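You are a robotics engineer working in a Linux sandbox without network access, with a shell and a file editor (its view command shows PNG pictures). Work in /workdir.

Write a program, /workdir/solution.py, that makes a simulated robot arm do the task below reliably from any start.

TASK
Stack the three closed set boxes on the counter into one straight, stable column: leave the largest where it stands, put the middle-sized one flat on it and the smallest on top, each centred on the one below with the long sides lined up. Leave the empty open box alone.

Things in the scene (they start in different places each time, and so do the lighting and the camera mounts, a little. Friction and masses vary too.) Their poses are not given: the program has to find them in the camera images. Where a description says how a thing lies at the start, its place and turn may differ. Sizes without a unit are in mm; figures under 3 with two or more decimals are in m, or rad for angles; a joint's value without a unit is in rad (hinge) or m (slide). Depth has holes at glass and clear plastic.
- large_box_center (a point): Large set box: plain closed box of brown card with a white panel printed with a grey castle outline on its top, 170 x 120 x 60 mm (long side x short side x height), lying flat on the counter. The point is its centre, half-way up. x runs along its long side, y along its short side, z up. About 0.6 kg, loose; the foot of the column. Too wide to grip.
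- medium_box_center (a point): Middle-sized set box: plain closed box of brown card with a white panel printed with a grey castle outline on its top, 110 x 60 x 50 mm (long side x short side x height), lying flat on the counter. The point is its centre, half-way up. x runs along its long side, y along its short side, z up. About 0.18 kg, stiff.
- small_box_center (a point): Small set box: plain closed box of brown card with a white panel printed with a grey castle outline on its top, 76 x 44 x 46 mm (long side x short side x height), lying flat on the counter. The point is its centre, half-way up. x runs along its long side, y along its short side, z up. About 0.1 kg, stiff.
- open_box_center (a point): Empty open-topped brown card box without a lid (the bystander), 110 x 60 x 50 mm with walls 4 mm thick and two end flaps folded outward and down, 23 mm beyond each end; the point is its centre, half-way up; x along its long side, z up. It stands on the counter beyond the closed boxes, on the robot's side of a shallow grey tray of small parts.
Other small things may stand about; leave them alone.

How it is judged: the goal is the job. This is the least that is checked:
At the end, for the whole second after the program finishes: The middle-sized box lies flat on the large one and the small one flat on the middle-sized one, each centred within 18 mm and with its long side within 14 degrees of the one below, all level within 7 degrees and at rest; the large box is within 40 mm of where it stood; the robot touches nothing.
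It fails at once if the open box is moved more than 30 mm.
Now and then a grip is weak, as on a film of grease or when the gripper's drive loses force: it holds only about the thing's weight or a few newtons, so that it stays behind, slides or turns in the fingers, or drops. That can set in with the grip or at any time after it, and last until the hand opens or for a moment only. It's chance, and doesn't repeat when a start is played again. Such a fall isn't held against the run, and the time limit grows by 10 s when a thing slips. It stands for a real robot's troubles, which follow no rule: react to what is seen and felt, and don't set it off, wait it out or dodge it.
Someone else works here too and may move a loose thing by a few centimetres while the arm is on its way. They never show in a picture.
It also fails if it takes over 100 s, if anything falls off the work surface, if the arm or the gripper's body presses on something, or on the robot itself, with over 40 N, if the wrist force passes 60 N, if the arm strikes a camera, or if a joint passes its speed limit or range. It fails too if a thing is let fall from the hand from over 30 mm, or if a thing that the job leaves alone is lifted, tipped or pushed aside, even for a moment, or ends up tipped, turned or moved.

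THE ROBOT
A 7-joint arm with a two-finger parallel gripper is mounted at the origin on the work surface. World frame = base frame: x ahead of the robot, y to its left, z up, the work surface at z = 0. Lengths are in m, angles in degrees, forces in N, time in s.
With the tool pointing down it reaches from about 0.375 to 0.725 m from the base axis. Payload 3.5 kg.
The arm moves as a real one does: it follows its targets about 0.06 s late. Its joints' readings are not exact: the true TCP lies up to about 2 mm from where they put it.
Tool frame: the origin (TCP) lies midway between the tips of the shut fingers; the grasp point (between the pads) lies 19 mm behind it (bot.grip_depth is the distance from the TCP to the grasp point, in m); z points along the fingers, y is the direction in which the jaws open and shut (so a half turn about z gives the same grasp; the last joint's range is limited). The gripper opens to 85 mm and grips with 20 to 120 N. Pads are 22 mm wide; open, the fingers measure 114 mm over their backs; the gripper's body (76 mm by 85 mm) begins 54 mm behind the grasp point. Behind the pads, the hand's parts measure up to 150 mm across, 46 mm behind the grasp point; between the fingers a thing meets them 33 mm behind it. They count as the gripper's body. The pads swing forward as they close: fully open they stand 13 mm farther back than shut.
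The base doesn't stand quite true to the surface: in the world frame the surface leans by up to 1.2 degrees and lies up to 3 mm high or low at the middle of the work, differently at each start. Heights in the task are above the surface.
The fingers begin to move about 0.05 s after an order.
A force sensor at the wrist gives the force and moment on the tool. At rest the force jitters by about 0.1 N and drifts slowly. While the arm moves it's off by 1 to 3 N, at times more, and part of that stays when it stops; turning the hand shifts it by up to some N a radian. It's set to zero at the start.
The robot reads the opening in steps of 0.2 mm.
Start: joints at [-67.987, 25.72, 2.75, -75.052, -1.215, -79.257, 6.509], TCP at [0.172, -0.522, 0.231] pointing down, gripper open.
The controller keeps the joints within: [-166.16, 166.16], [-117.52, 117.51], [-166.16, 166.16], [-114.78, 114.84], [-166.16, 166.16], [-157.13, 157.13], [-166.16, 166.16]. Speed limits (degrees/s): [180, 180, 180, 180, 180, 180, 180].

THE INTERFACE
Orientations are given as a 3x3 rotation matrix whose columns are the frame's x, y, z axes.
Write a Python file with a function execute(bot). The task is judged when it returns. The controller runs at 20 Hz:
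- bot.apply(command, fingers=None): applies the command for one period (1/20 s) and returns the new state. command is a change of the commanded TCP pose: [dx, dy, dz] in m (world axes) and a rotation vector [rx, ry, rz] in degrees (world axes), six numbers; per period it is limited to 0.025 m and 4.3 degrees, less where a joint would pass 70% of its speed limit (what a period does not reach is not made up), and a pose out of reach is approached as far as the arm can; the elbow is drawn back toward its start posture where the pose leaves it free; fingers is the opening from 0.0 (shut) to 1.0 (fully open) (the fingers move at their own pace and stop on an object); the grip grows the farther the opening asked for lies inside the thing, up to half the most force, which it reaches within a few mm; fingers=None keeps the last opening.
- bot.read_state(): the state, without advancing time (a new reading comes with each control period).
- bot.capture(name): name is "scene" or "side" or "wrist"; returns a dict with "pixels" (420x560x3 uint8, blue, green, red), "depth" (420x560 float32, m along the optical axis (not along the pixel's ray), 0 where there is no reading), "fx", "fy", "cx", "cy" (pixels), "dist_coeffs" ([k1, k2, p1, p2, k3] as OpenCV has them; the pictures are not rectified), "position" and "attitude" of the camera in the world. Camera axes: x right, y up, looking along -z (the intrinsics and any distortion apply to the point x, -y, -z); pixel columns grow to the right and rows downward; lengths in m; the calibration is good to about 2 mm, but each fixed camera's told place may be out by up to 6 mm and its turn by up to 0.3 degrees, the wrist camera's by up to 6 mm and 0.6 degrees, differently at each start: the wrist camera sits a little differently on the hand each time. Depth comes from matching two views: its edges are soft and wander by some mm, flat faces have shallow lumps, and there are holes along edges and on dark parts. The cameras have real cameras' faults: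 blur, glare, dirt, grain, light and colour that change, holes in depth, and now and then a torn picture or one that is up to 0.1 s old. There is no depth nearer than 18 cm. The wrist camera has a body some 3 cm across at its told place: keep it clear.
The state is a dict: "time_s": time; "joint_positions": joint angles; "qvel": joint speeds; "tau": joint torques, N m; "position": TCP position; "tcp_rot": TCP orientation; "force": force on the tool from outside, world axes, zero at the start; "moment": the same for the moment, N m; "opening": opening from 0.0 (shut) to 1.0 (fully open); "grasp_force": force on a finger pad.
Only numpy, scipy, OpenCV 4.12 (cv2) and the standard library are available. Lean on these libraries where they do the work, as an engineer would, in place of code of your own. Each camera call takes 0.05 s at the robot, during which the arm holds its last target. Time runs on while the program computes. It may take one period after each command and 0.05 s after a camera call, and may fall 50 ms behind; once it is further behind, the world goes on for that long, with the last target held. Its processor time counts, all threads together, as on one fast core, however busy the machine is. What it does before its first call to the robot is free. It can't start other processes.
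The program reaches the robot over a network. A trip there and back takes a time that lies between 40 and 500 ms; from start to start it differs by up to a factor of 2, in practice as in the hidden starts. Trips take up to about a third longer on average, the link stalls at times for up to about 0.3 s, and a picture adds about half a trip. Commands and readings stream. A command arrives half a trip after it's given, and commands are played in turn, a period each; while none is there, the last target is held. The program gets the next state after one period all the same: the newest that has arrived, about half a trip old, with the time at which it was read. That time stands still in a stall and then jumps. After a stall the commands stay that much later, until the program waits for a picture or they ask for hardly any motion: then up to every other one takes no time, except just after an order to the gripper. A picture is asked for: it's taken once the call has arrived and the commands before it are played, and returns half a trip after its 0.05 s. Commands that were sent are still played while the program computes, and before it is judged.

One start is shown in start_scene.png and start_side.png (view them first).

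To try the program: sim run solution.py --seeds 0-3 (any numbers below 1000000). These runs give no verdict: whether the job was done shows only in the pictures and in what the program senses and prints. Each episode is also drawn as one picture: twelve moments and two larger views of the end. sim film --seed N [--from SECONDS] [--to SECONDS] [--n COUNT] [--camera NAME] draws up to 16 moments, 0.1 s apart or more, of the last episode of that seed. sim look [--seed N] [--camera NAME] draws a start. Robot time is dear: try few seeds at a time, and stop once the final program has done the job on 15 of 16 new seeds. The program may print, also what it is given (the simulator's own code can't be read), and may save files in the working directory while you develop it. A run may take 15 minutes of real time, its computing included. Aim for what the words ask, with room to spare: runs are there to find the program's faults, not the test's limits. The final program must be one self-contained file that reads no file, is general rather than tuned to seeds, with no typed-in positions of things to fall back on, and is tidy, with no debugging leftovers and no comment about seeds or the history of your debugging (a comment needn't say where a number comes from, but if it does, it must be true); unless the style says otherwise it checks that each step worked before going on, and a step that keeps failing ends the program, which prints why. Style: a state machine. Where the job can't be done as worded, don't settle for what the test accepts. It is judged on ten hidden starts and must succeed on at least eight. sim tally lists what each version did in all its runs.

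View /workdir/start_scene.png

View /workdir/start_side.png

```bash
cd /workdir; ls -la; sim --help; sim run --help; sim look --help; sim film --help; nproc; python -V
```

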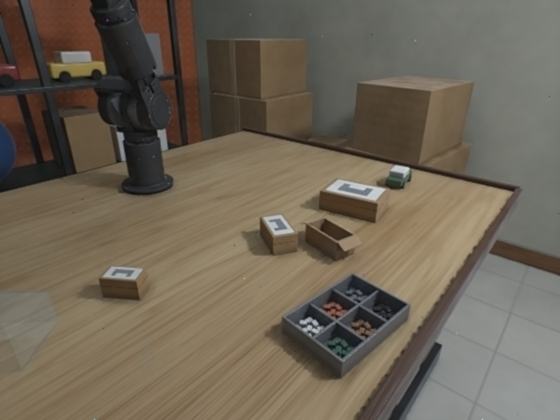

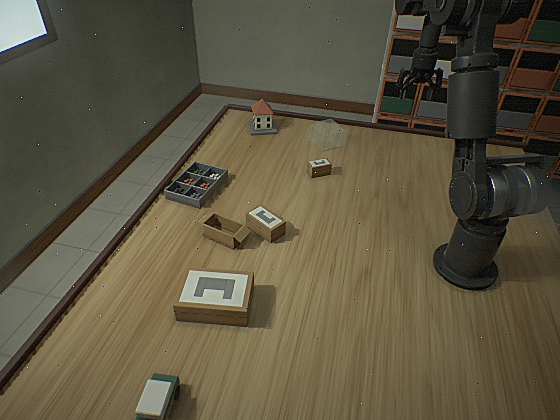

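```text
total 648
drwxr-xr-x  3 agent agent   4096 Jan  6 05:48 .
drwxr-xr-x 23 root  root    4096 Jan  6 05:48 ..
drwxr-xr-x  2 agent agent   4096 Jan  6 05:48 pics
-rw-r--r--  1 agent agent 255240 Jan  1  1970 start_scene.png
-rw-r--r--  1 agent agent 392229 Jan  1  1970 start_side.png
usage: sim [-h] {run,look,film,tally} ...

positional arguments:
  {run,look,film,tally}

options:
  -h, --help            show this help message and exit
usage: sim run [-h] [--seeds SEEDS] [--film] program

positional arguments:
  program

options:
  -h, --help     show this help message and exit
  --seeds SEEDS
  --film
usage: sim look [-h] [--seed SEED] [--camera CAMERA]

options:
  -h, --help       show this help message and exit
  --seed SEED
  --camera CAMERA
usage: sim film [-h] [--seed SEED] [--from START] [--to STOP] [--n N]
                [--camera CAMERA]

options:
  -h, --help       show this help message and exit
  --seed SEED
  --from START
  --to STOP
  --n N
  --camera CAMERA
4
Python 3.13.15
```

```bash
cd /workdir; mkdir -p data; cat > probe.py <<'E'
import numpy as np, pickle, time
from scipy.spatial.transform import Rotation as Rot
def execute(bot):
    s=bot.read_state(); print(s, bot.grip_depth, [a for a in dir(bot) if a[0]!='_'])
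    out={}
    for n in ("scene","side","wrist"):
        c=bot.capture(n); out[n]=c
        print(n,{k:v for k,v in c.items() if k not in('pixels','depth')}, bot.read_state()['time_s'])
    out['state']=bot.read_state()
    pickle.dump(out,open('data/p_%d.pkl'%(time.time()*1000),'wb'))
E
sim run probe.py --seeds 0-5; ls data pics
```

```text
seed 0: ran (2.05 s)
  peaks (forces smoothed over 0.04 s; joint_speed as a share of its limit): {'wrist_N': 0.06, 'joint_speed': 0.0}
  printed:
    {'time_s': 0.0, 'joint_positions': array([-67.87284439,  25.85601639,   2.8924151 , -75.05606857,
            -1.00639943, -79.32000117,   6.5558407 ]), 'qvel': array([ 0.02968113, -0.02269974, -0.00678774,  0.00893439,  0.08828694,
            0.11521039, -0.00471279]), 'tau': array([-1.78849970e-01, -3.23304495e+01, -2.02287269e+00,  1.77162973e+01,
           -1.25703904e+00, -9.89953149e-02,  1.48915910e-02]), 'position': array([ 0.17498885, -0.52098055,  0.22964389]), 'tcp_rot': array([[ 0.31506827, -0.94906476,  0.00283861],
           [-0.94906047, -0.31505134,  0.00518502],
           [-0.00402661, -0.00432765, -0.99998253]]), 'force': array([0., 0., 0.]), 'moment': array([-0.00136158, -0.00088072, -0.00204803]), 'grasp_force': 0.0, 'opening': 1.0012997658079625} 0.0187 ['PlanningError', 'apply', 'capture', 'grip_depth', 'read_state']
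    scene {'fx': 373.12333333333333, 'fy': 373.12333333333333, 'cx': 279.5, 'cy': 209.5, 'dist_coeffs': array([-0.05,  0.06,  0.  ,  0.  ,  0.  ]), 'position': array([ 1.06660672, -0.60608701,  0.49450068]), 'attitude': array([[ 0.75629872, -0.31346635,  0.57423958],
           [ 0.65416678,  0.35048592, -0.67024283],
           [ 0.00883569,  0.88255225,  0.47013133]])} 0.175
    side {'fx': 400.72083333333336, 'fy': 400.72083333333336, 'cx': 279.5, 'cy': 209.5, 'dist_coeffs': array([0., 0., 0., 0., 0.]), 'position': array([0.33159934, 0.86025531, 0.7871782 ]), 'attitude': array([[-0.96692388,  0.17162396, -0.18868872],
           [-0.2547036 , -0.61031272,  0.7500963 ],
           [ 0.01357537,  0.77334572,  0.63383918]])} 0.4417
    wrist {'fx': 384.88625, 'fy': 384.88625, 'cx': 281.47749999999996, 'cy': 212.04625, 'dist_coeffs': array([0.1078, 0.    , 0.    , 0.    , 0.    ]), 'position': array([ 0.18600667, -0.59728395,  0.37229596]), 'attitude': array([[-0.94912601,  0.30225411,  0.08833046],
           [-0.31485529, -0.90636223, -0.28173331],
           [-0.00509566, -0.29521173,  0.95541827]])} 0.6917
seed 1: ran (2.06 s)
  peaks (forces smoothed over 0.04 s; joint_speed as a share of its limit): {'wrist_N': 0.02, 'joint_speed': 0.0}
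  printed:
    {'time_s': 0.0, 'joint_positions': array([-68.10287264,  25.85680875,   2.8934123 , -75.19301097,
            -1.00835918, -79.21572455,   6.56696768]), 'qvel': array([-0.0589784 , -0.01437428,  0.02985045,  0.04100342,  0.049843  ,
           -0.00586056,  0.02308692]), 'tau': array([ 3.96233406e-01, -3.24961741e+01, -1.81818217e+00,  1.40182569e+01,
           -1.18512048e+00,  3.44980854e-03,  1.51844181e-02]), 'position': array([ 0.17276949, -0.52135615,  0.22877039]), 'tcp_rot': array([[ 0.31113266, -0.95036293,  0.00259976],
           [-0.95035534, -0.31111459,  0.00569617],
           [-0.0046046 , -0.00424296, -0.9999804 ]]), 'force': array([0., 0., 0.]), 'moment': array([ 0.00202101, -0.00462398,  0.00136805]), 'grasp_force': 0.0, 'opening': 1.0012997658079625} 0.0187 ['PlanningError', 'apply', 'capture', 'grip_depth', 'read_state']
    scene {'fx': 373.12333333333333, 'fy': 373.12333333333333, 'cx': 279.5, 'cy': 209.5, 'dist_coeffs': array([-0.05,  0.06,  0.  ,  0.  ,  0.  ]), 'position': array([ 1.07676938, -0.62145833,  0.45220159]), 'attitude': array([[ 0.76719603, -0.27211974,  0.58082793],
           [ 0.64139159,  0.33281907, -0.69126572],
           [-0.00520356,  0.90287447,  0.42987279]])} 0.1667
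    side {'fx': 400.72083333333336, 'fy': 400.72083333333336, 'cx': 279.5, 'cy': 209.5, 'dist_coeffs': array([0., 0., 0., 0., 0.]), 'position': array([0.34399016, 0.8841603 , 0.79160906]), 'attitude': array([[-9.74403251e-01,  1.42254521e-01, -1.74074570e-01],
           [-2.24807179e-01, -6.17246590e-01,  7.53968421e-01],
           [-1.91518307e-04,  7.73802493e-01,  6.33426921e-01]])} 0.4333
    wrist {'fx': 384.88625, 'fy': 384.88625, 'cx': 281.47749999999996, 'cy': 212.04625, 'dist_coeffs': array([0.1078, 0.    , 0.    , 0.    , 0.    ]), 'position': array([ 0.18350217, -0.59776185,  0.3713505 ]), 'attitude': array([[-0.95042299,  0.2984136 ,  0.08743839],
           [-0.31091976, -0.90743203, -0.28265883],
           [-0.00500484, -0.29583177,  0.95522694]])} 0.7
seed 2: ran (2.28 s)
  peaks (forces smoothed over 0.04 s; joint_speed as a share of its limit): {'wrist_N': 0.23, 'joint_speed': 0.0}
  printed:
    {'time_s': 0.0, 'joint_positions': array([-67.86633533,  25.85616164,   2.89246578, -75.05614212,
            -1.0077102 , -79.3391694 ,   6.55801921]), 'qvel': array([ 0.00062158,  0.02685906,  0.00832409,  0.02552625, -0.02248594,
           -0.02965033,  0.01436675]), 'tau': array([-4.41923304e-01, -3.22993553e+01, -2.07271396e+00,  1.77072799e+01,
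           -1.24673174e+00,  1.24821057e-02,  7.20287540e-04]), 'position': array([ 0.1749966 , -0.52086604,  0.22964363]), 'tcp_rot': array([[ 0.31514571, -0.94903953,  0.00267549],
           [-0.94903328, -0.31512818,  0.00548291],
           [-0.00436037, -0.00426704, -0.99998139]]), 'force': array([0., 0., 0.]), 'moment': array([ 0.00050899,  0.00265541, -0.00144623]), 'grasp_force': 0.0, 'opening': 1.0012997658079625} 0.0187 ['PlanningError', 'apply', 'capture', 'grip_depth', 'read_state']
    scene {'fx': 373.12333333333333, 'fy': 373.12333333333333, 'cx': 279.5, 'cy': 209.5, 'dist_coeffs': array([-0.05,  0.06,  0.  ,  0.  ,  0.  ]), 'position': array([ 1.08403995, -0.60106059,  0.47748245]), 'attitude': array([[ 0.74954079, -0.30246604,  0.58881483],
           [ 0.66187575,  0.35647761, -0.65942717],
           [-0.01044498,  0.88398982,  0.46738945]])} 0.2667
    side {'fx': 400.72083333333336, 'fy': 400.72083333333336, 'cx': 279.5, 'cy': 209.5, 'dist_coeffs': array([0., 0., 0., 0., 0.]), 'position': array([0.32430472, 0.8758983 , 0.82183565]), 'attitude': array([[-0.96611538,  0.16248541, -0.20054817],
           [-0.2580719 , -0.62154803,  0.7396465 ],
           [-0.00446855,  0.7663397 ,  0.64242003]])} 0.575
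    wrist {'fx': 384.88625, 'fy': 384.88625, 'cx': 281.47749999999996, 'cy': 212.04625, 'dist_coeffs': array([0.1078, 0.    , 0.    , 0.    , 0.    ]), 'position': array([ 0.18601043, -0.5972217 ,  0.37226504]), 'attitude': array([[-0.94912025,  0.30222034,  0.08850776],
           [-0.31487386, -0.90626644, -0.28202054],
           [-0.00502074, -0.29554019,  0.95531712]])} 0.8917
seed 3: ran (2.28 s)
  peaks (forces smoothed over 0.04 s; joint_speed as a share of its limit): {'wrist_N': 0.32, 'joint_speed': 0.0}
  printed:
    {'time_s': 0.0, 'joint_positions': array([-67.85765124,  25.72265145,   2.89236739, -75.19381291,
            -1.00981938, -79.11426603,   6.56966408]), 'qvel': array([ 5.93057511e-03,  7.22466117e-03,  1.29897799e-03, -2.07880428e-02,
           -9.12641152e-05, -4.51432459e-02, -9.00584699e-03]), 'tau': array([-1.10395368e+00, -4.03858677e+01, -2.25310714e+00,  1.40029648e+01,
           -1.23972632e+00, -5.07312318e-03,  1.71638943e-02]), 'position': array([ 0.17523646, -0.52116721,  0.23005063]), 'tcp_rot': array([[ 3.15138126e-01, -9.49036661e-01,  4.16870908e-03],
           [-9.49045674e-01, -3.15132632e-01,  1.93192213e-03],
           [-5.19768663e-04, -4.56511763e-03, -9.99989445e-01]]), 'force': array([0., 0., 0.]), 'moment': array([-0.00134507, -0.00186989, -0.00285939]), 'grasp_force': 0.0, 'opening': 1.0012997658079625} 0.0187 ['PlanningError', 'apply', 'capture', 'grip_depth', 'read_state']
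    scene {'fx': 373.12333333333333, 'fy': 373.12333333333333, 'cx': 279.5, 'cy': 209.5, 'dist_coeffs': array([-0.05,  0.06,  0.  ,  0.  ,  0.  ]), 'position': array([ 1.07527821, -0.61263466,  0.49069758]), 'attitude': array([[ 0.75165919, -0.32649147,  0.57307223],
           [ 0.65941941,  0.35460964, -0.66288614],
           [ 0.01320973,  0.87615942,  0.48184041]])} 0.225
    side {'fx': 400.72083333333336, 'fy': 400.72083333333336, 'cx': 279.5, 'cy': 209.5, 'dist_coeffs': array([0., 0., 0., 0., 0.]), 'position': array([0.29549824, 0.88836071, 0.77365871]), 'attitude': array([[-0.96904269,  0.139252  , -0.20387534],
           [-0.24659504, -0.58647007,  0.77152041],
           [-0.01213102,  0.79791086,  0.60265339]])} 0.5833
    wrist {'fx': 384.88625, 'fy': 384.88625, 'cx': 281.47749999999996, 'cy': 212.04625, 'dist_coeffs': array([0.1078, 0.    , 0.    , 0.    , 0.    ]), 'position': array([ 0.18601624, -0.59699712,  0.37296185]), 'attitude': array([[-0.94911923,  0.30263255,  0.08709892],
           [-0.31487233, -0.90731113, -0.27864301],
           [-0.00530063, -0.29189048,  0.95643706]])} 0.8917
seed 4: ran (1.92 s)
  peaks (forces smoothed over 0.04 s; joint_speed as a share of its limit): {'wrist_N': 0.03, 'joint_speed': 0.0}
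  printed:
    {'time_s': 0.0, 'joint_positions': array([-68.10200335,  25.72257103,   2.89381411, -75.19365363,
            -1.00842749, -79.14054192,   6.56060367]), 'qvel': array([-0.006438  , -0.0435338 , -0.02272473,  0.00905145,  0.02283478,
           -0.05188698, -0.00766456]), 'tau': array([ 2.97033165e-01, -4.02886860e+01, -1.89458003e+00,  1.40302247e+01,
           -1.20351556e+00,  1.43774889e-02, -8.65475603e-04]), 'position': array([ 0.17297072, -0.52177126,  0.23004998]), 'tcp_rot': array([[ 3.11257205e-01, -9.50317211e-01,  4.01877997e-03],
           [-9.50325209e-01, -3.11249925e-01,  2.34109976e-03],
           [-9.73942434e-04, -4.54783208e-03, -9.99989184e-01]]), 'force': array([0., 0., 0.]), 'moment': array([ 0.00531108, -0.00381464,  0.00570349]), 'grasp_force': 0.0, 'opening': 1.0012997658079625} 0.0187 ['PlanningError', 'apply', 'capture', 'grip_depth', 'read_state']
    scene {'fx': 373.12333333333333, 'fy': 373.12333333333333, 'cx': 279.5, 'cy': 209.5, 'dist_coeffs': array([-0.05,  0.06,  0.  ,  0.  ,  0.  ]), 'position': array([ 1.08824146, -0.58302931,  0.4842082 ]), 'attitude': array([[ 0.7432556 , -0.28395751,  0.6057551 ],
           [ 0.66863495,  0.34551154, -0.65844443],
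           [-0.02232513,  0.89442155,  0.44666731]])} 0.1667
    side {'fx': 400.72083333333336, 'fy': 400.72083333333336, 'cx': 279.5, 'cy': 209.5, 'dist_coeffs': array([0., 0., 0., 0., 0.]), 'position': array([0.35600224, 0.85899431, 0.80610361]), 'attitude': array([[-0.97825446,  0.14566574, -0.14764725],
           [-0.20666288, -0.62427139,  0.75337619],
           [ 0.01756915,  0.76750682,  0.64079997]])} 0.3583
    wrist {'fx': 384.88625, 'fy': 384.88625, 'cx': 281.47749999999996, 'cy': 212.04625, 'dist_coeffs': array([0.1078, 0.    , 0.    , 0.    , 0.    ]), 'position': array([ 0.18350028, -0.59769205,  0.37292363]), 'attitude': array([[-0.95037954,  0.29893939,  0.0861044 ],
           [-0.31104748, -0.90839429, -0.27940881],
           [-0.00530956, -0.29232697,  0.95630369]])} 0.5667
seed 5: ran (2.12 s)
  peaks (forces smoothed over 0.04 s; joint_speed as a share of its limit): {'wrist_N': 0.15, 'joint_speed': 0.0}
  printed:
    {'time_s': 0.0, 'joint_positions': array([-67.87254412,  25.72233654,   2.89076476, -75.1926638 ,
            -1.00783138, -79.39456567,   6.55709867]), 'qvel': array([ 0.09544825, -0.05018751,  0.03527735,  0.01845893,  0.04068444,
           -0.07015993, -0.03151251]), 'tau': array([-3.27264208e-01, -3.97460671e+01, -2.00613243e+00,  1.40291389e+01,
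           -1.25528867e+00,  1.80432731e-02,  1.92289053e-02]), 'position': array([ 0.17443874, -0.51979505,  0.23006411]), 'tcp_rot': array([[ 0.31508444, -0.94906124,  0.00213782],
           [-0.94904853, -0.3150659 ,  0.00635376],
           [-0.00535655, -0.00403086, -0.99997753]]), 'force': array([0., 0., 0.]), 'moment': array([-0.00044885,  0.00120142,  0.00192589]), 'grasp_force': 0.0, 'opening': 1.0012997658079625} 0.0187 ['PlanningError', 'apply', 'capture', 'grip_depth', 'read_state']
    scene {'fx': 373.12333333333333, 'fy': 373.12333333333333, 'cx': 279.5, 'cy': 209.5, 'dist_coeffs': array([-0.05,  0.06,  0.  ,  0.  ,  0.  ]), 'position': array([ 1.07293379, -0.62097364,  0.47285152]), 'attitude': array([[ 0.76151497, -0.30861306,  0.5699587 ],
           [ 0.64751894,  0.32352842, -0.68996275],
           [ 0.02853368,  0.89447602,  0.44620453]])} 0.1167
    side {'fx': 400.72083333333336, 'fy': 400.72083333333336, 'cx': 279.5, 'cy': 209.5, 'dist_coeffs': array([0., 0., 0., 0., 0.]), 'position': array([0.31422291, 0.86620669, 0.80882647]), 'attitude': array([[-0.97227666,  0.12787925, -0.19576772],
           [-0.23245695, -0.61929907,  0.74995495],
           [-0.02533509,  0.77467126,  0.63185645]])} 0.525
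    wrist {'fx': 384.88625, 'fy': 384.88625, 'cx': 281.47749999999996, 'cy': 212.04625, 'dist_coeffs': array([0.1078, 0.    , 0.    , 0.    , 0.    ]), 'position': array([ 0.18557823, -0.59624098,  0.37260816]), 'attitude': array([[-0.9491136 ,  0.30209059,  0.08902049],
           [-0.31489732, -0.90599305, -0.28287147],
           [-0.00480087, -0.29650947,  0.95501785]])} 0.75
6 run
data:
p_1799214517120.pkl
p_1799214517164.pkl
p_1799214517381.pkl
p_1799214517596.pkl
p_1799214524503.pkl
p_1799214525030.pkl

pics:
```

```bash
cd /workdir; cat > viz.py <<'E'
import numpy as np, pickle, glob, cv2
def cloud(c):
    K=np.array([[c['fx'],0,c['cx']],[0,c['fy'],c['cy']],[0,0,1]])
    u,v=np.meshgrid(np.arange(560.),np.arange(420.))
    n=cv2.undistortPoints(np.stack([u,v],-1).reshape(-1,1,2),K,c['dist_coeffs']).reshape(420,560,2)
    r=np.stack([n[...,0],-n[...,1],-np.ones((420,560))],-1)@c['attitude'].T
    return c['position']+r*c['depth'][...,None]
def hm(c,lo=-.02,hi=.08):
    P=cloud(c); z=np.clip((P[...,2]-lo)/(hi-lo),0,1)
    im=cv2.applyColorMap((z*255).astype(np.uint8),cv2.COLORMAP_TURBO); im[c['depth']==0]=0
    return im
if __name__=='__main__':
    fs=sorted(glob.glob('data/p_*.pkl'))
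    for k in range(2):
        rows=[]
        for f in fs[3*k:3*k+3]:
            d=pickle.load(open(f,'rb'))
            rows.append(np.hstack([d['scene']['pixels'],hm(d['scene']),d['side']['pixels'],hm(d['side'])]))
        cv2.imwrite(f'v{k}.png',np.vstack(rows))
    d=pickle.load(open(fs[0],'rb'));cv2.imwrite('w.png',np.hstack([d['wrist']['pixels'],hm(d['wrist'])]))
    s=d['state'];R=s['tcp_rot'];print(R.T@(d['wrist']['position']-s['position']),R.T@d['wrist']['attitude'])
E
python viz.py; ls pics
```

View /workdir/v0.png

View /workdir/v1.png

View /workdir/w.png

```text
[ 0.07529454  0.01296804 -0.14298036] [[-2.05144859e-04  9.56590035e-01  2.91436895e-01]
 [ 9.99999687e-01 -2.62956080e-05  7.90218792e-04]
 [ 7.63578932e-04  2.91436966e-01 -9.56589730e-01]]
```

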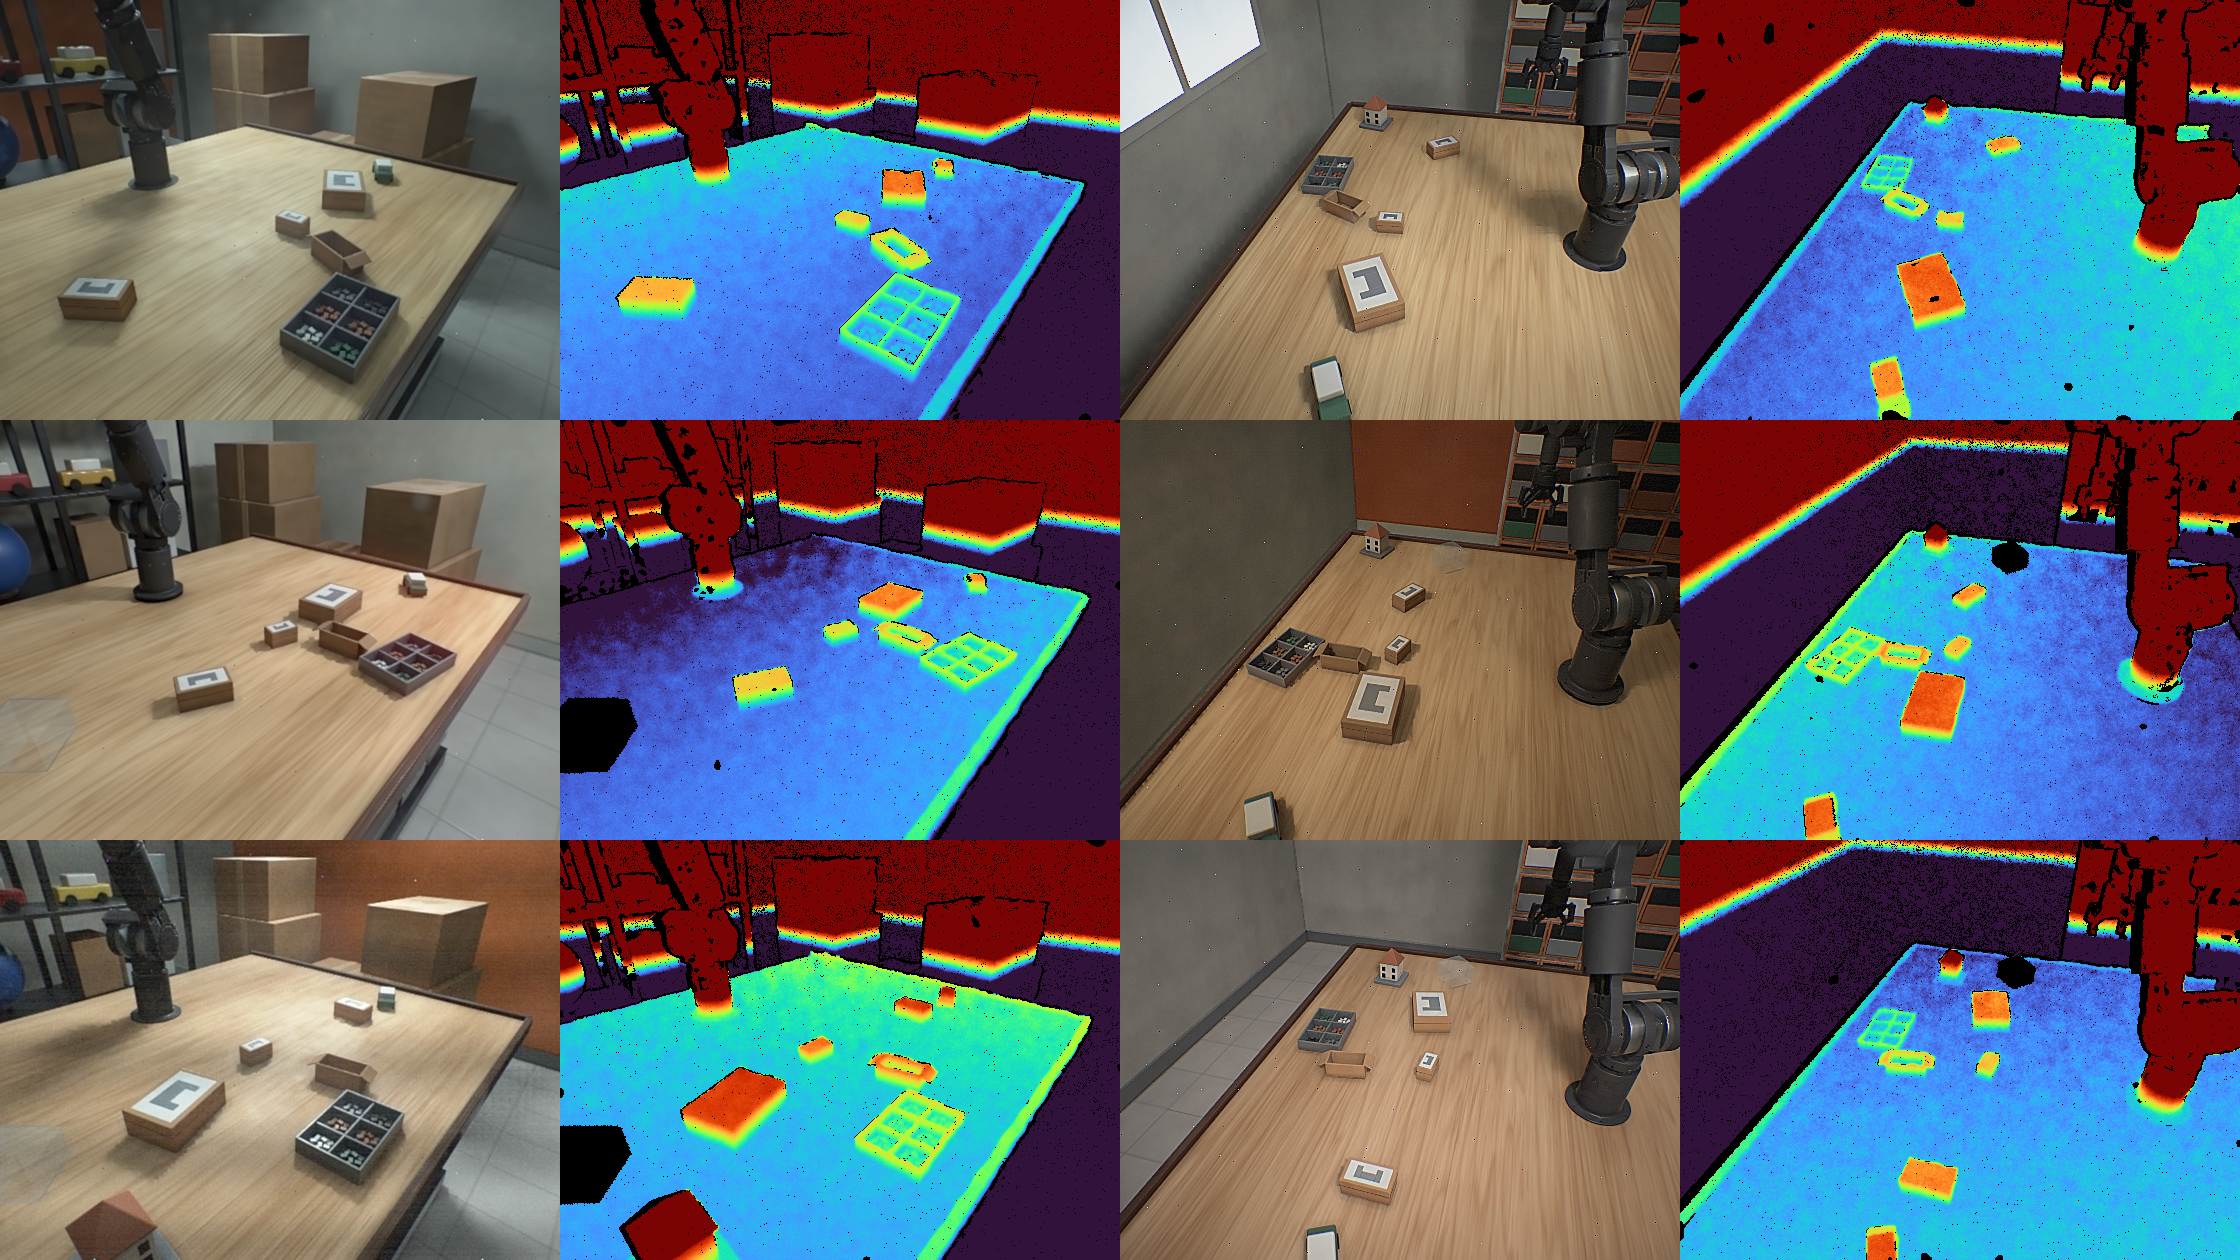

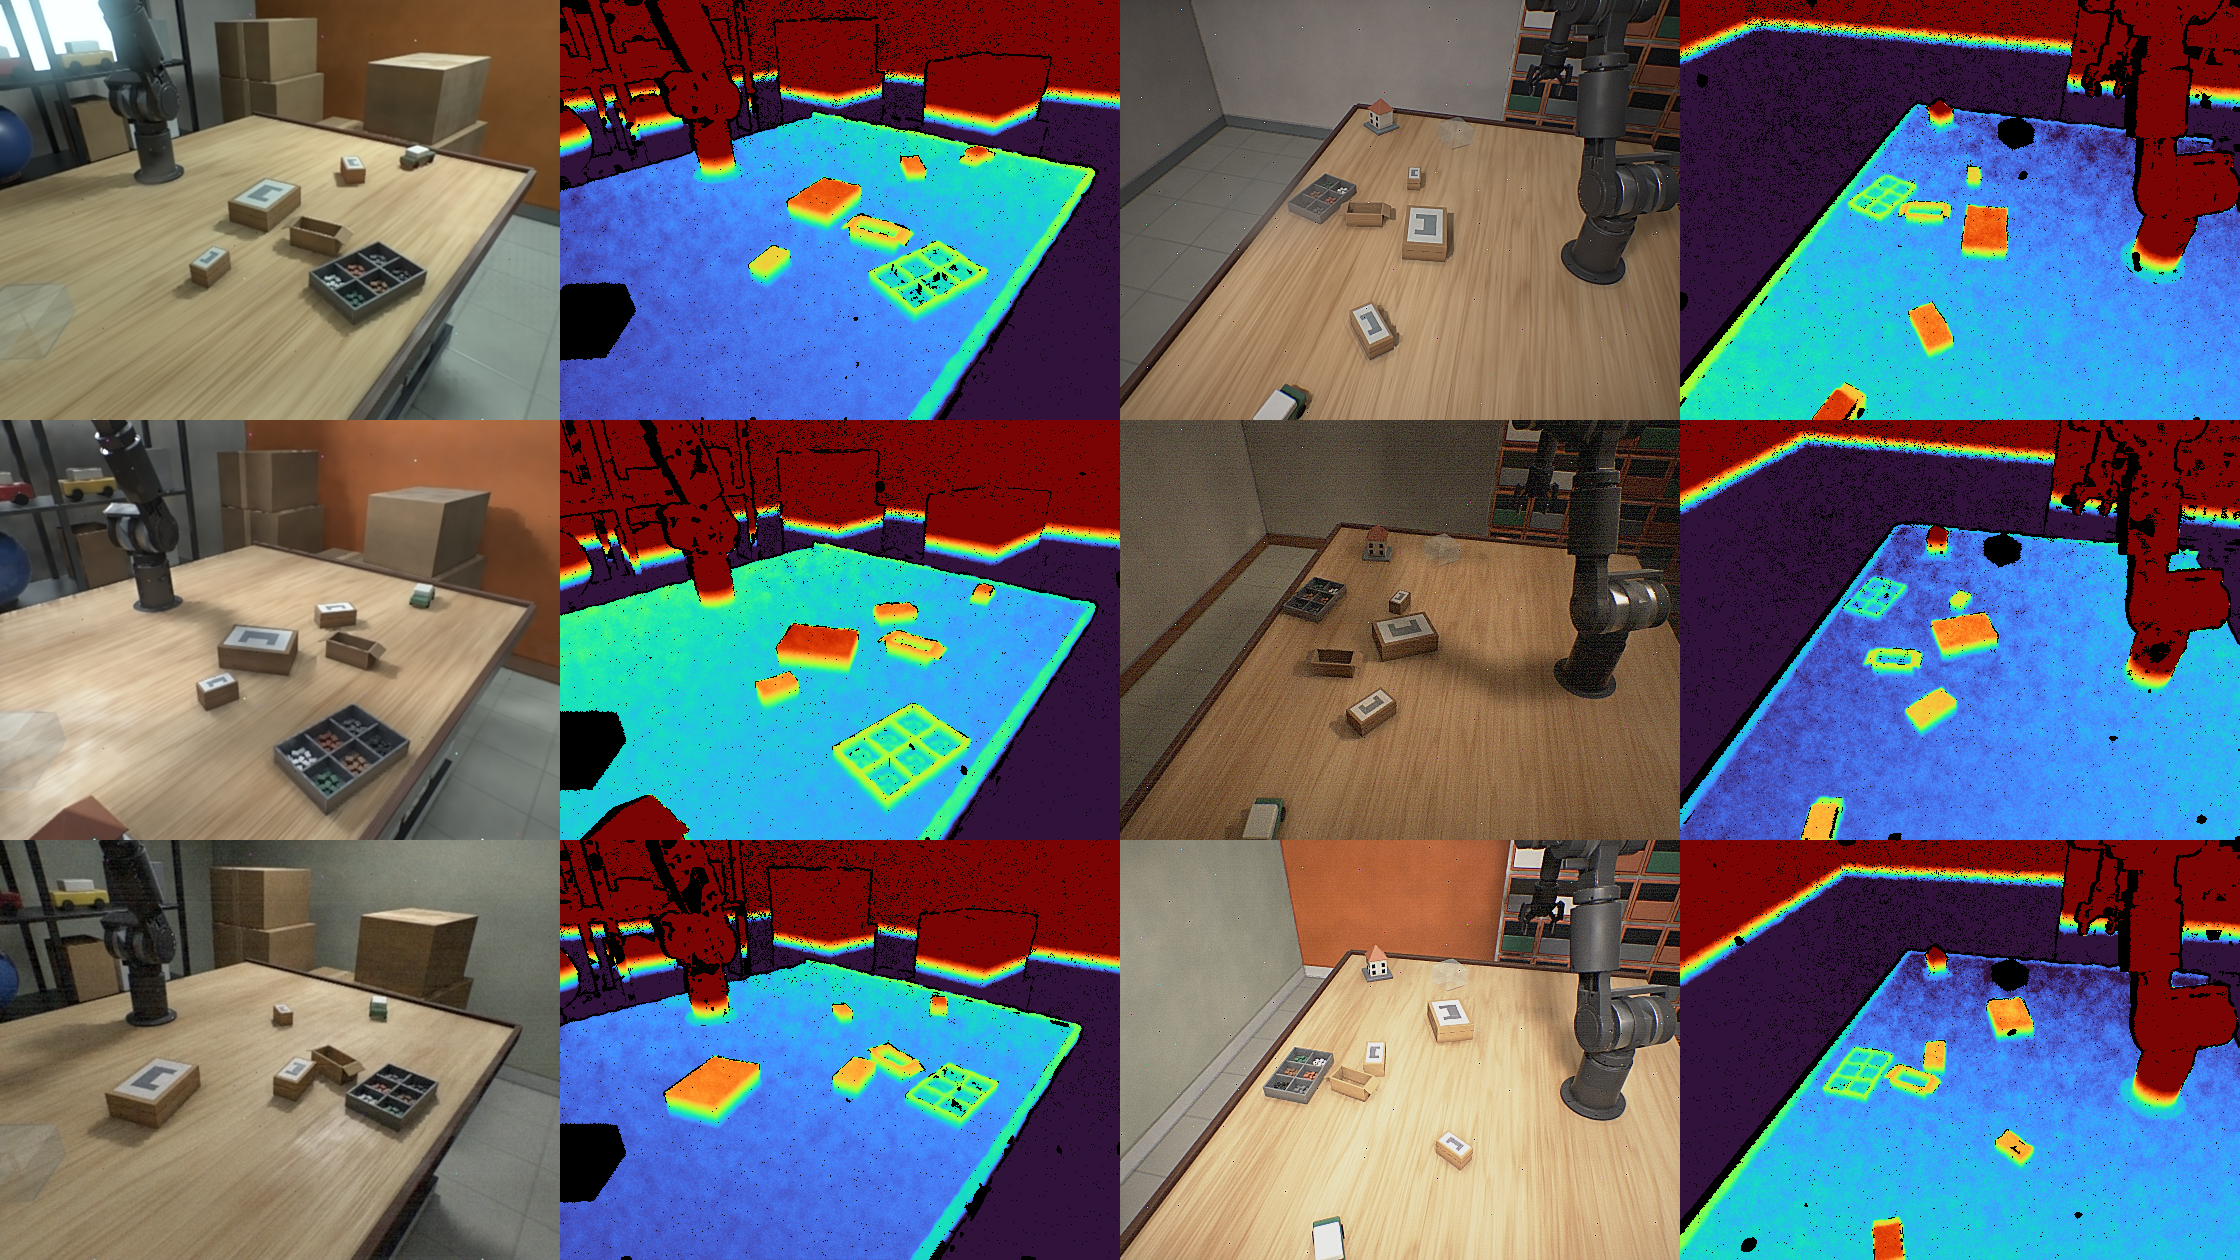

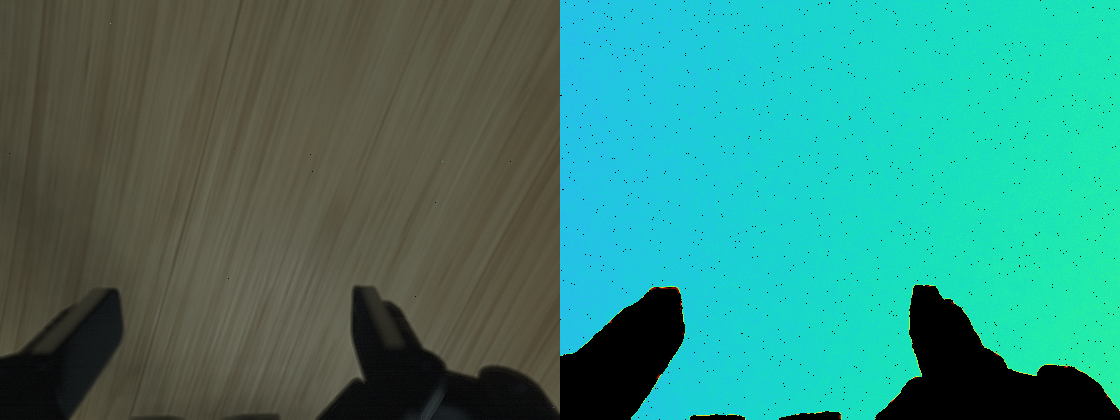

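```bash
cd /workdir; cat > ortho.py <<'E'
import numpy as np, pickle, glob, cv2
from viz import cloud
def plane(P,ok):
    Q=P[::4,::4][ok[::4,::4]]; r=np.hypot(Q[:,0],Q[:,1]); Q=Q[(r>.25)&(r<.8)&(Q[:,0]>0)&(abs(Q[:,2])<.03)]
    A=np.c_[Q[:,:2],np.ones(len(Q))]; k=np.ones(len(Q),bool)
    for t in(.015,.008,.005,.004):
        c=np.linalg.lstsq(A[k],Q[k,2],rcond=None)[0]; k=abs(A@c-Q[:,2])<t
    return c,np.std((A@c-Q[:,2])[k])
def ortho(c,top):
    P=cloud(c); ok=c['depth']>0; pl,s=plane(P,ok); print(pl.round(4),round(s,4))
    h=(P[...,2]-P[...,:2]@pl[:2]-pl[2]).astype(np.float32); h[~ok]=-1
    X,Y=np.meshgrid(np.arange(.3,.9,.002),np.arange(-.55,.65,.002),indexing='ij')
    W=np.stack([X,Y,pl[0]*X+pl[1]*Y+pl[2]+top],-1)
    q=(W-c['position'])@c['attitude']*[1,-1,-1]
    K=np.array([[c['fx'],0,c['cx']],[0,c['fy'],c['cy']],[0,0,1]])
    uv=cv2.projectPoints(q.reshape(-1,3),np.zeros(3),np.zeros(3),K,c['dist_coeffs'])[0].reshape(*X.shape,2).astype(np.float32)
    hh=cv2.remap(h,uv,None,cv2.INTER_NEAREST)
    im=cv2.applyColorMap((np.clip((hh-.03)/.04,0,1)*255).astype(np.uint8),cv2.COLORMAP_TURBO)
    return np.hstack([cv2.remap(c['pixels'],uv,None,cv2.INTER_LINEAR),im])
rows=[]
for f in sorted(glob.glob('data/p_*.pkl')):
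    d=pickle.load(open(f,'rb'))
    rows.append(np.hstack([ortho(d['scene'],.052),ortho(d['side'],.052)]))
cv2.imwrite('o.png',np.vstack(rows))
E
python ortho.py
```

View /workdir/o.png

```text
[-0.0157  0.0016  0.0061] 0.0014
[-0.019  -0.002   0.0097] 0.0018
[ 0.0215  0.0042 -0.0172] 0.0014
[ 0.0207  0.0006 -0.0099] 0.0018
[-0.005   0.015   0.0123] 0.0015
[-0.0054  0.0135  0.0012] 0.0018
[ 0.0042  0.0192 -0.0022] 0.0014
[ 0.0086  0.016  -0.0047] 0.0018
[-0.0143 -0.0023  0.0149] 0.0014
[-0.0148 -0.0009  0.0023] 0.0018
[-0.0028  0.0155  0.0002] 0.0014
[ 0.0002  0.0196 -0.0029] 0.0018
```

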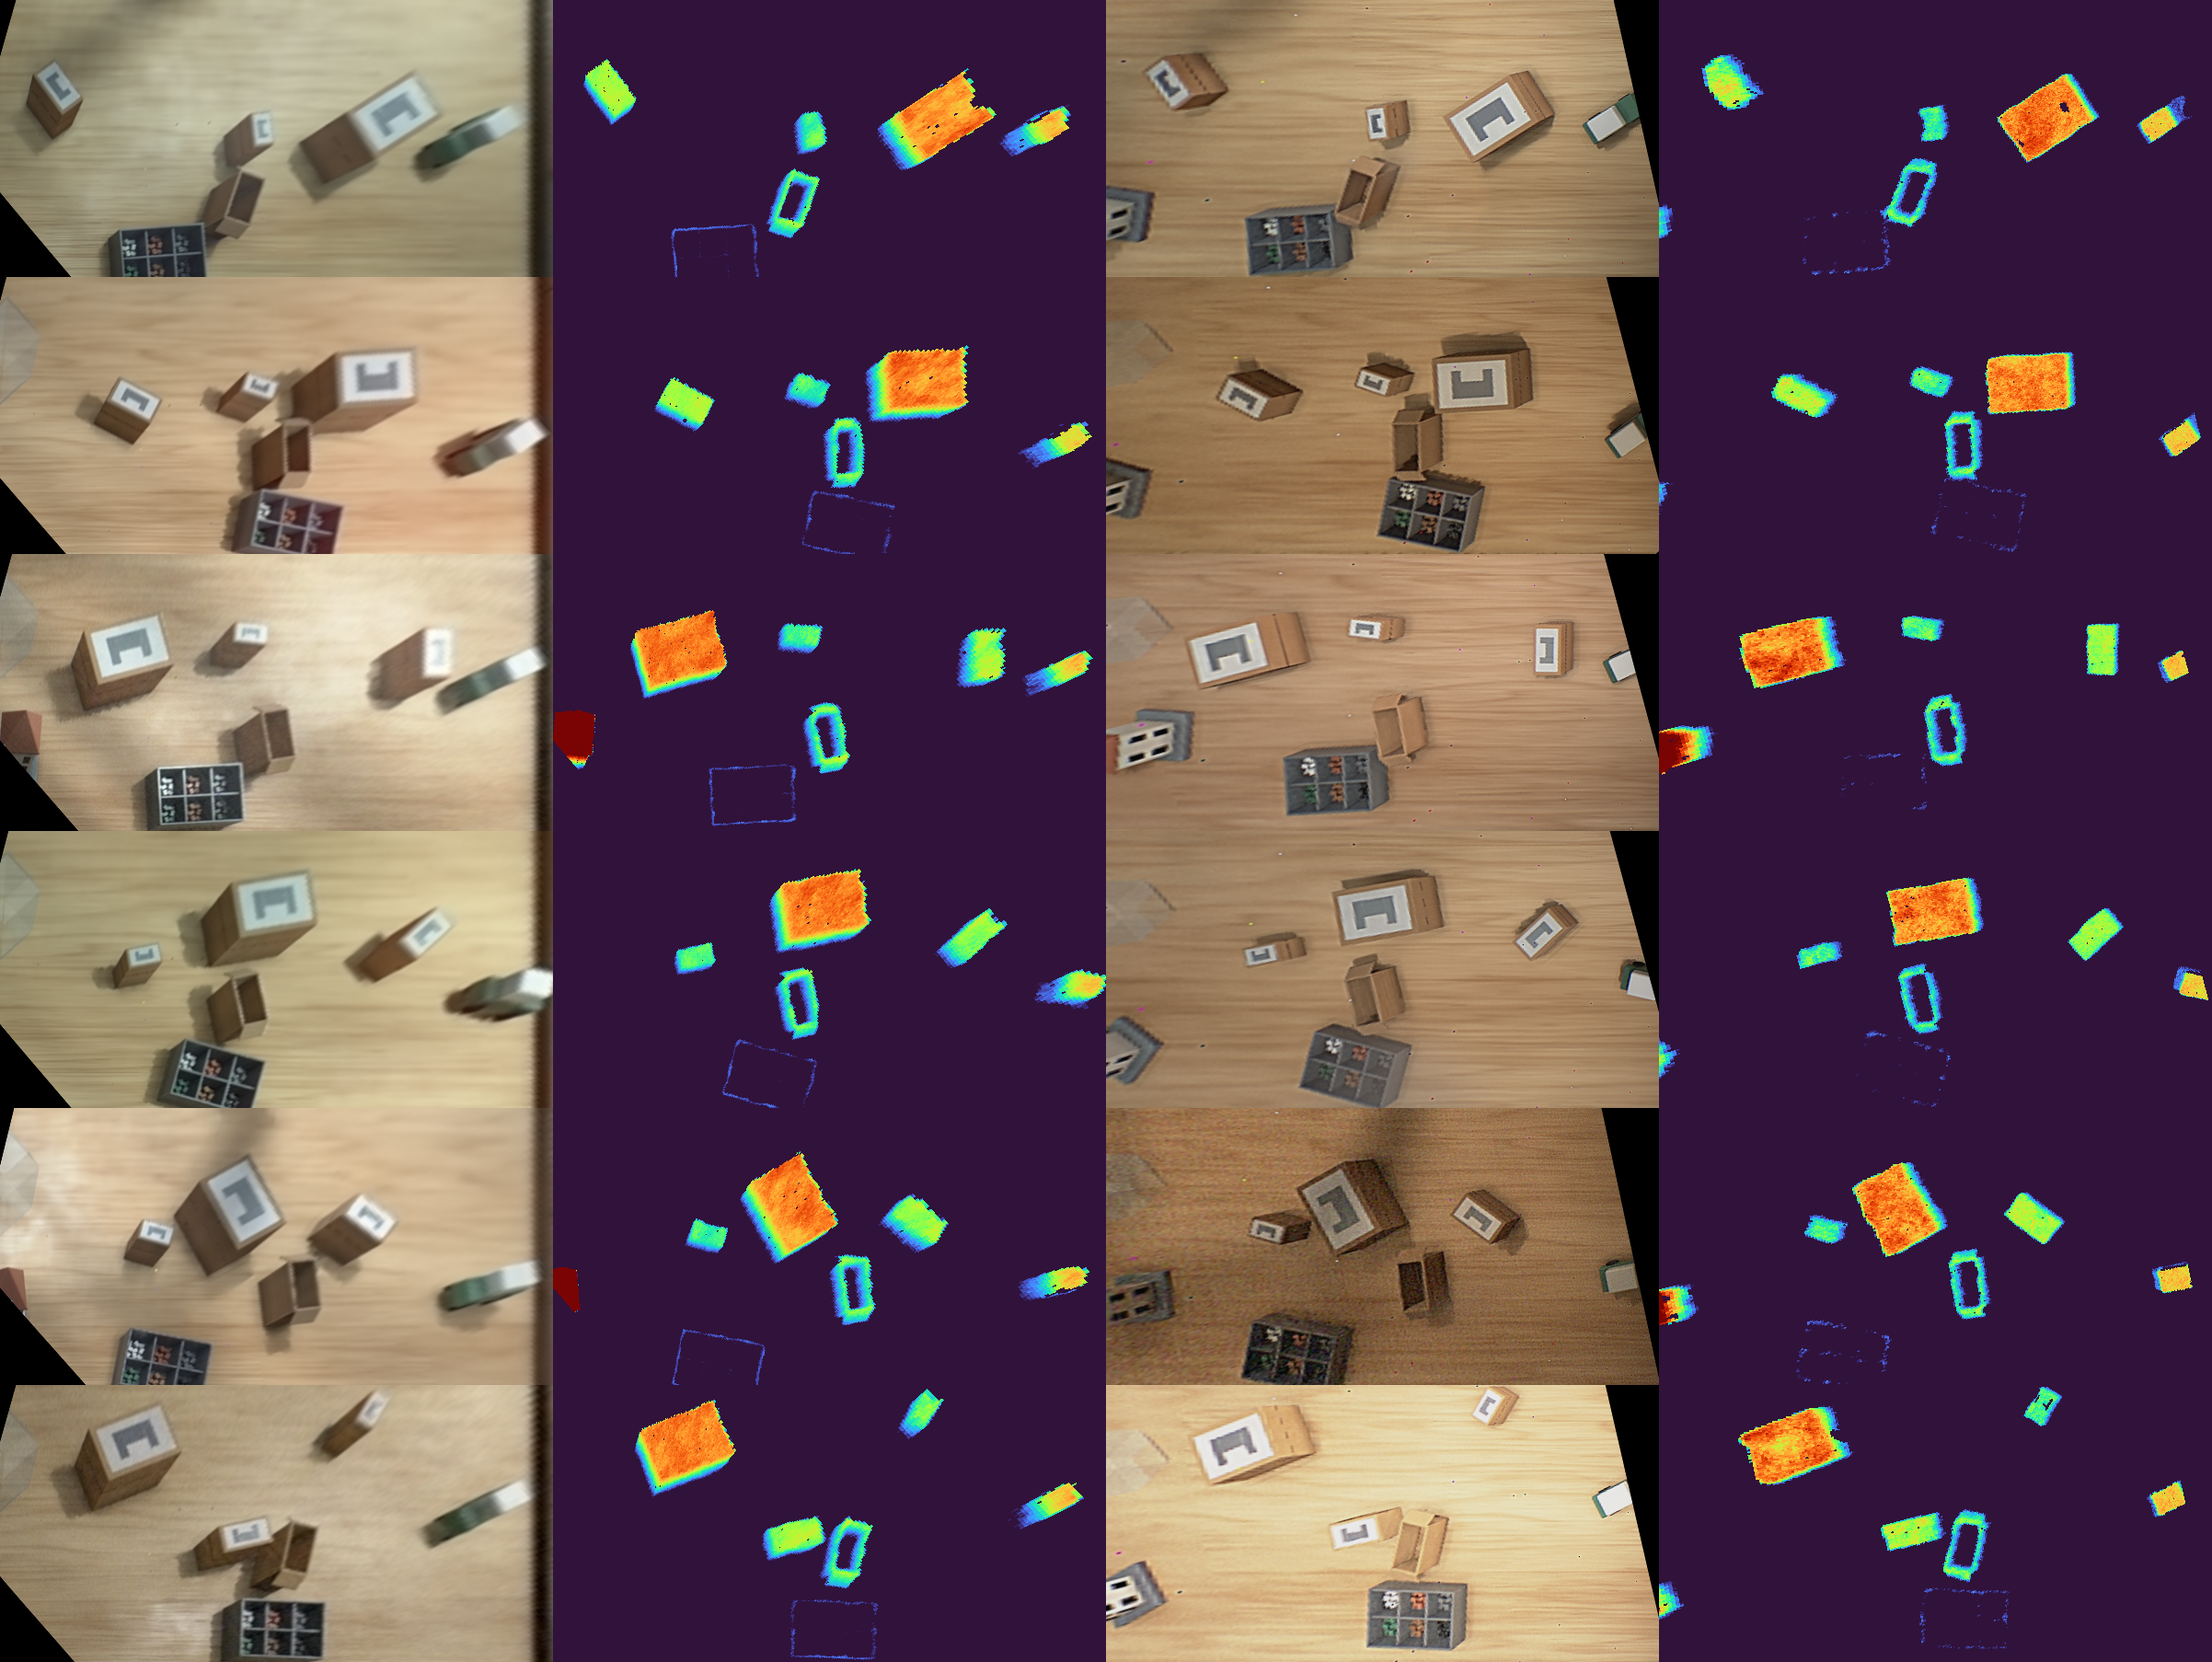

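```bash
cd /workdir; cat > base.py <<'E'
from dataclasses import dataclass
import cv2
import numpy as np
from scipy.optimize import minimize
from scipy.spatial.transform import Rotation
cv2.setNumThreads(1)
SIZES={'large':(.17,.12,.06),'medium':(.11,.06,.05),'small':(.076,.044,.046)}
def turn2(a): return np.array([[np.cos(a),-np.sin(a)],[np.sin(a),np.cos(a)]])
_rays={}
class View:
    def __init__(s,shot):
        s.shot=shot; s.K=np.array([[shot['fx'],0,shot['cx']],[0,shot['fy'],shot['cy']],[0,0,1]])
        s.axes=shot['attitude']*[1,-1,-1]; s.origin=shot['position']; s.dist=np.asarray(shot['dist_coeffs'],float)
        d=shot['depth']; key=(shot['fx'],)
        if key not in _rays:
            uv=np.dstack(np.meshgrid(np.arange(560.),np.arange(420.)))
            n=cv2.undistortPoints(uv.reshape(-1,1,2),s.K,s.dist).reshape(420,560,2)
            _rays[key]=np.dstack([n,np.ones((420,560))]).astype(np.float32)
        s.points=(_rays[key]*d[...,None])@s.axes.T+s.origin
        Q=s.points[::4,::4][d[::4,::4]>0]; r=np.hypot(Q[:,0],Q[:,1]); Q=Q[(r>.2)&(r<.8)&(Q[:,0]>0)&(abs(Q[:,2])<.025)]
        A=np.c_[Q[:,:2],np.ones(len(Q))]; k=np.ones(len(Q),bool)
        for t in(.012,.007,.004,.004):
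            c=np.linalg.lstsq(A[k],Q[k,2],rcond=None)[0]; k=abs(A@c-Q[:,2])<t
        s.plane=c
        s.height=np.where(d>0,s.points[...,2]-s.points[...,:2]@c[:2]-c[2],np.nan).astype(np.float32)
    def project(s,xy,level):
        q=(np.dstack([xy,xy@s.plane[:2]+s.plane[2]+level])-s.origin)@s.axes
        n=q[...,:2]/np.maximum(q[...,2:],1e-3); r2=(n**2).sum(-1,keepdims=True)
        n=n*(1+r2*(s.dist[0]+r2*s.dist[1]))
        return (n*np.diag(s.K)[:2]+s.K[:2,2]).astype(np.float32)
    def evidence(s,xy,level):
        h=cv2.remap(s.height,s.project(xy,level),None,cv2.INTER_NEAREST,borderValue=np.nan)-level
        e=np.clip((.007-abs(h))/.003,-1,1); e[~(h<.007)]=0
        return e
def grid(c,half,cell):
    return np.dstack(np.meshgrid(*[c[i]+np.arange(-half[i],half[i]+cell/2,cell) for i in(0,1)]))
def template(size,yaw,cell,rim=.012):
    n=int((np.hypot(*size[:2])/2+rim)/cell)+2
    p=abs(grid((0,0),(n*cell,)*2,cell)@turn2(yaw))-np.array(size[:2])/2
    d=p.max(-1); i=np.clip(.5-d/cell,0,1); o=np.clip(.5-(d-rim)/cell,0,1)-i
    return (.6*i/i.sum()-.4*o/o.sum()).astype(np.float32)
def find(views,size,level,c,half):
    cell=.004; G=grid(c,half,cell); E=np.array([v.evidence(G,level) for v in views])
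    e=np.where(E.min(0)<0,E.min(0),E.max(0)).astype(np.float32)
    best=(-9,)
    for yaw in np.radians(np.arange(0,180,10)):
        m=cv2.filter2D(e,-1,template(size,yaw,cell),borderType=cv2.BORDER_CONSTANT); k=np.unravel_index(m.argmax(),m.shape)
        if m[k]>best[0]: best=(m[k],G[k],yaw)
    _,c,yaw=best; cell=.002; G=grid(c,(size[0]*.7+.015,)*2,cell); E=np.array([v.evidence(G,level) for v in views])
    e=np.where(E.min(0)<0,E.min(0),E.max(0)).ravel(); G=G.reshape(-1,2)
    def cost(p):
        d=(abs((G-p[:2])@turn2(p[2]))-np.array(size[:2])/2).max(-1)
        return -e@np.clip(.5-d/.005,0,1)
    p=np.r_[c,yaw]; r=minimize(cost,p,method='Nelder-Mead',options=dict(initial_simplex=np.vstack([p,p+np.diag([.004,.004,.08])]),xatol=3e-4,fatol=.2))
    return r.x,best[0]
E
cat > t1.py <<'E'
from base import *
import pickle,glob,time
for f in sorted(glob.glob('data/p_*.pkl')):
    d=pickle.load(open(f,'rb')); t=time.time(); V=[View(d['scene']),View(d['side'])]; print(time.time()-t)
    for n,s in SIZES.items():
        t=time.time();p,sc=find(V,s,s[2],(.5,0),(.35,.7)); print(n,p.round(3),round(np.hypot(*p[:2]),3),round(sc,2),round(time.time()-t,2))
E
OMP_NUM_THREADS=1 python t1.py
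```

```text
0.12169599533081055
large [0.556 0.293 2.129] 0.628 0.84 0.24
medium [ 0.486 -0.419  0.653] 0.642 0.72 0.15
small [0.571 0.033 0.126] 0.572 0.68 0.12
0.04502463340759277
large [0.528 0.254 1.631] 0.586 0.83 0.22
medium [ 0.564 -0.256  1.068] 0.619 0.79 0.13
small [0.529 0.025 1.208] 0.53 0.74 0.1
0.03914833068847656
large [ 0.513 -0.273  1.824] 0.581 0.81 0.21
medium [0.508 0.409 0.01 ] 0.652 0.79 0.17
small [0.463 0.004 1.407] 0.463 0.77 0.12
0.034830570220947266
large [0.472 0.039 1.753] 0.474 0.8 0.19
medium [0.519 0.389 2.266] 0.649 0.67 0.11
small [0.53  0.38  2.369] 0.652 0.66 0.1
0.030475139617919922
large [ 0.517 -0.034  0.525] 0.518 0.85 0.18
medium [0.54  0.258 0.928] 0.599 0.81 0.12
small [ 0.566 -0.207  1.316] 0.602 0.73 0.11
0.037345170974731445
large [ 0.434 -0.264  1.925] 0.508 0.82 0.21
medium [ 0.623 -0.016  1.808] 0.623 0.77 0.12
small [0.345 0.275 2.565] 0.441 0.77 0.14
```

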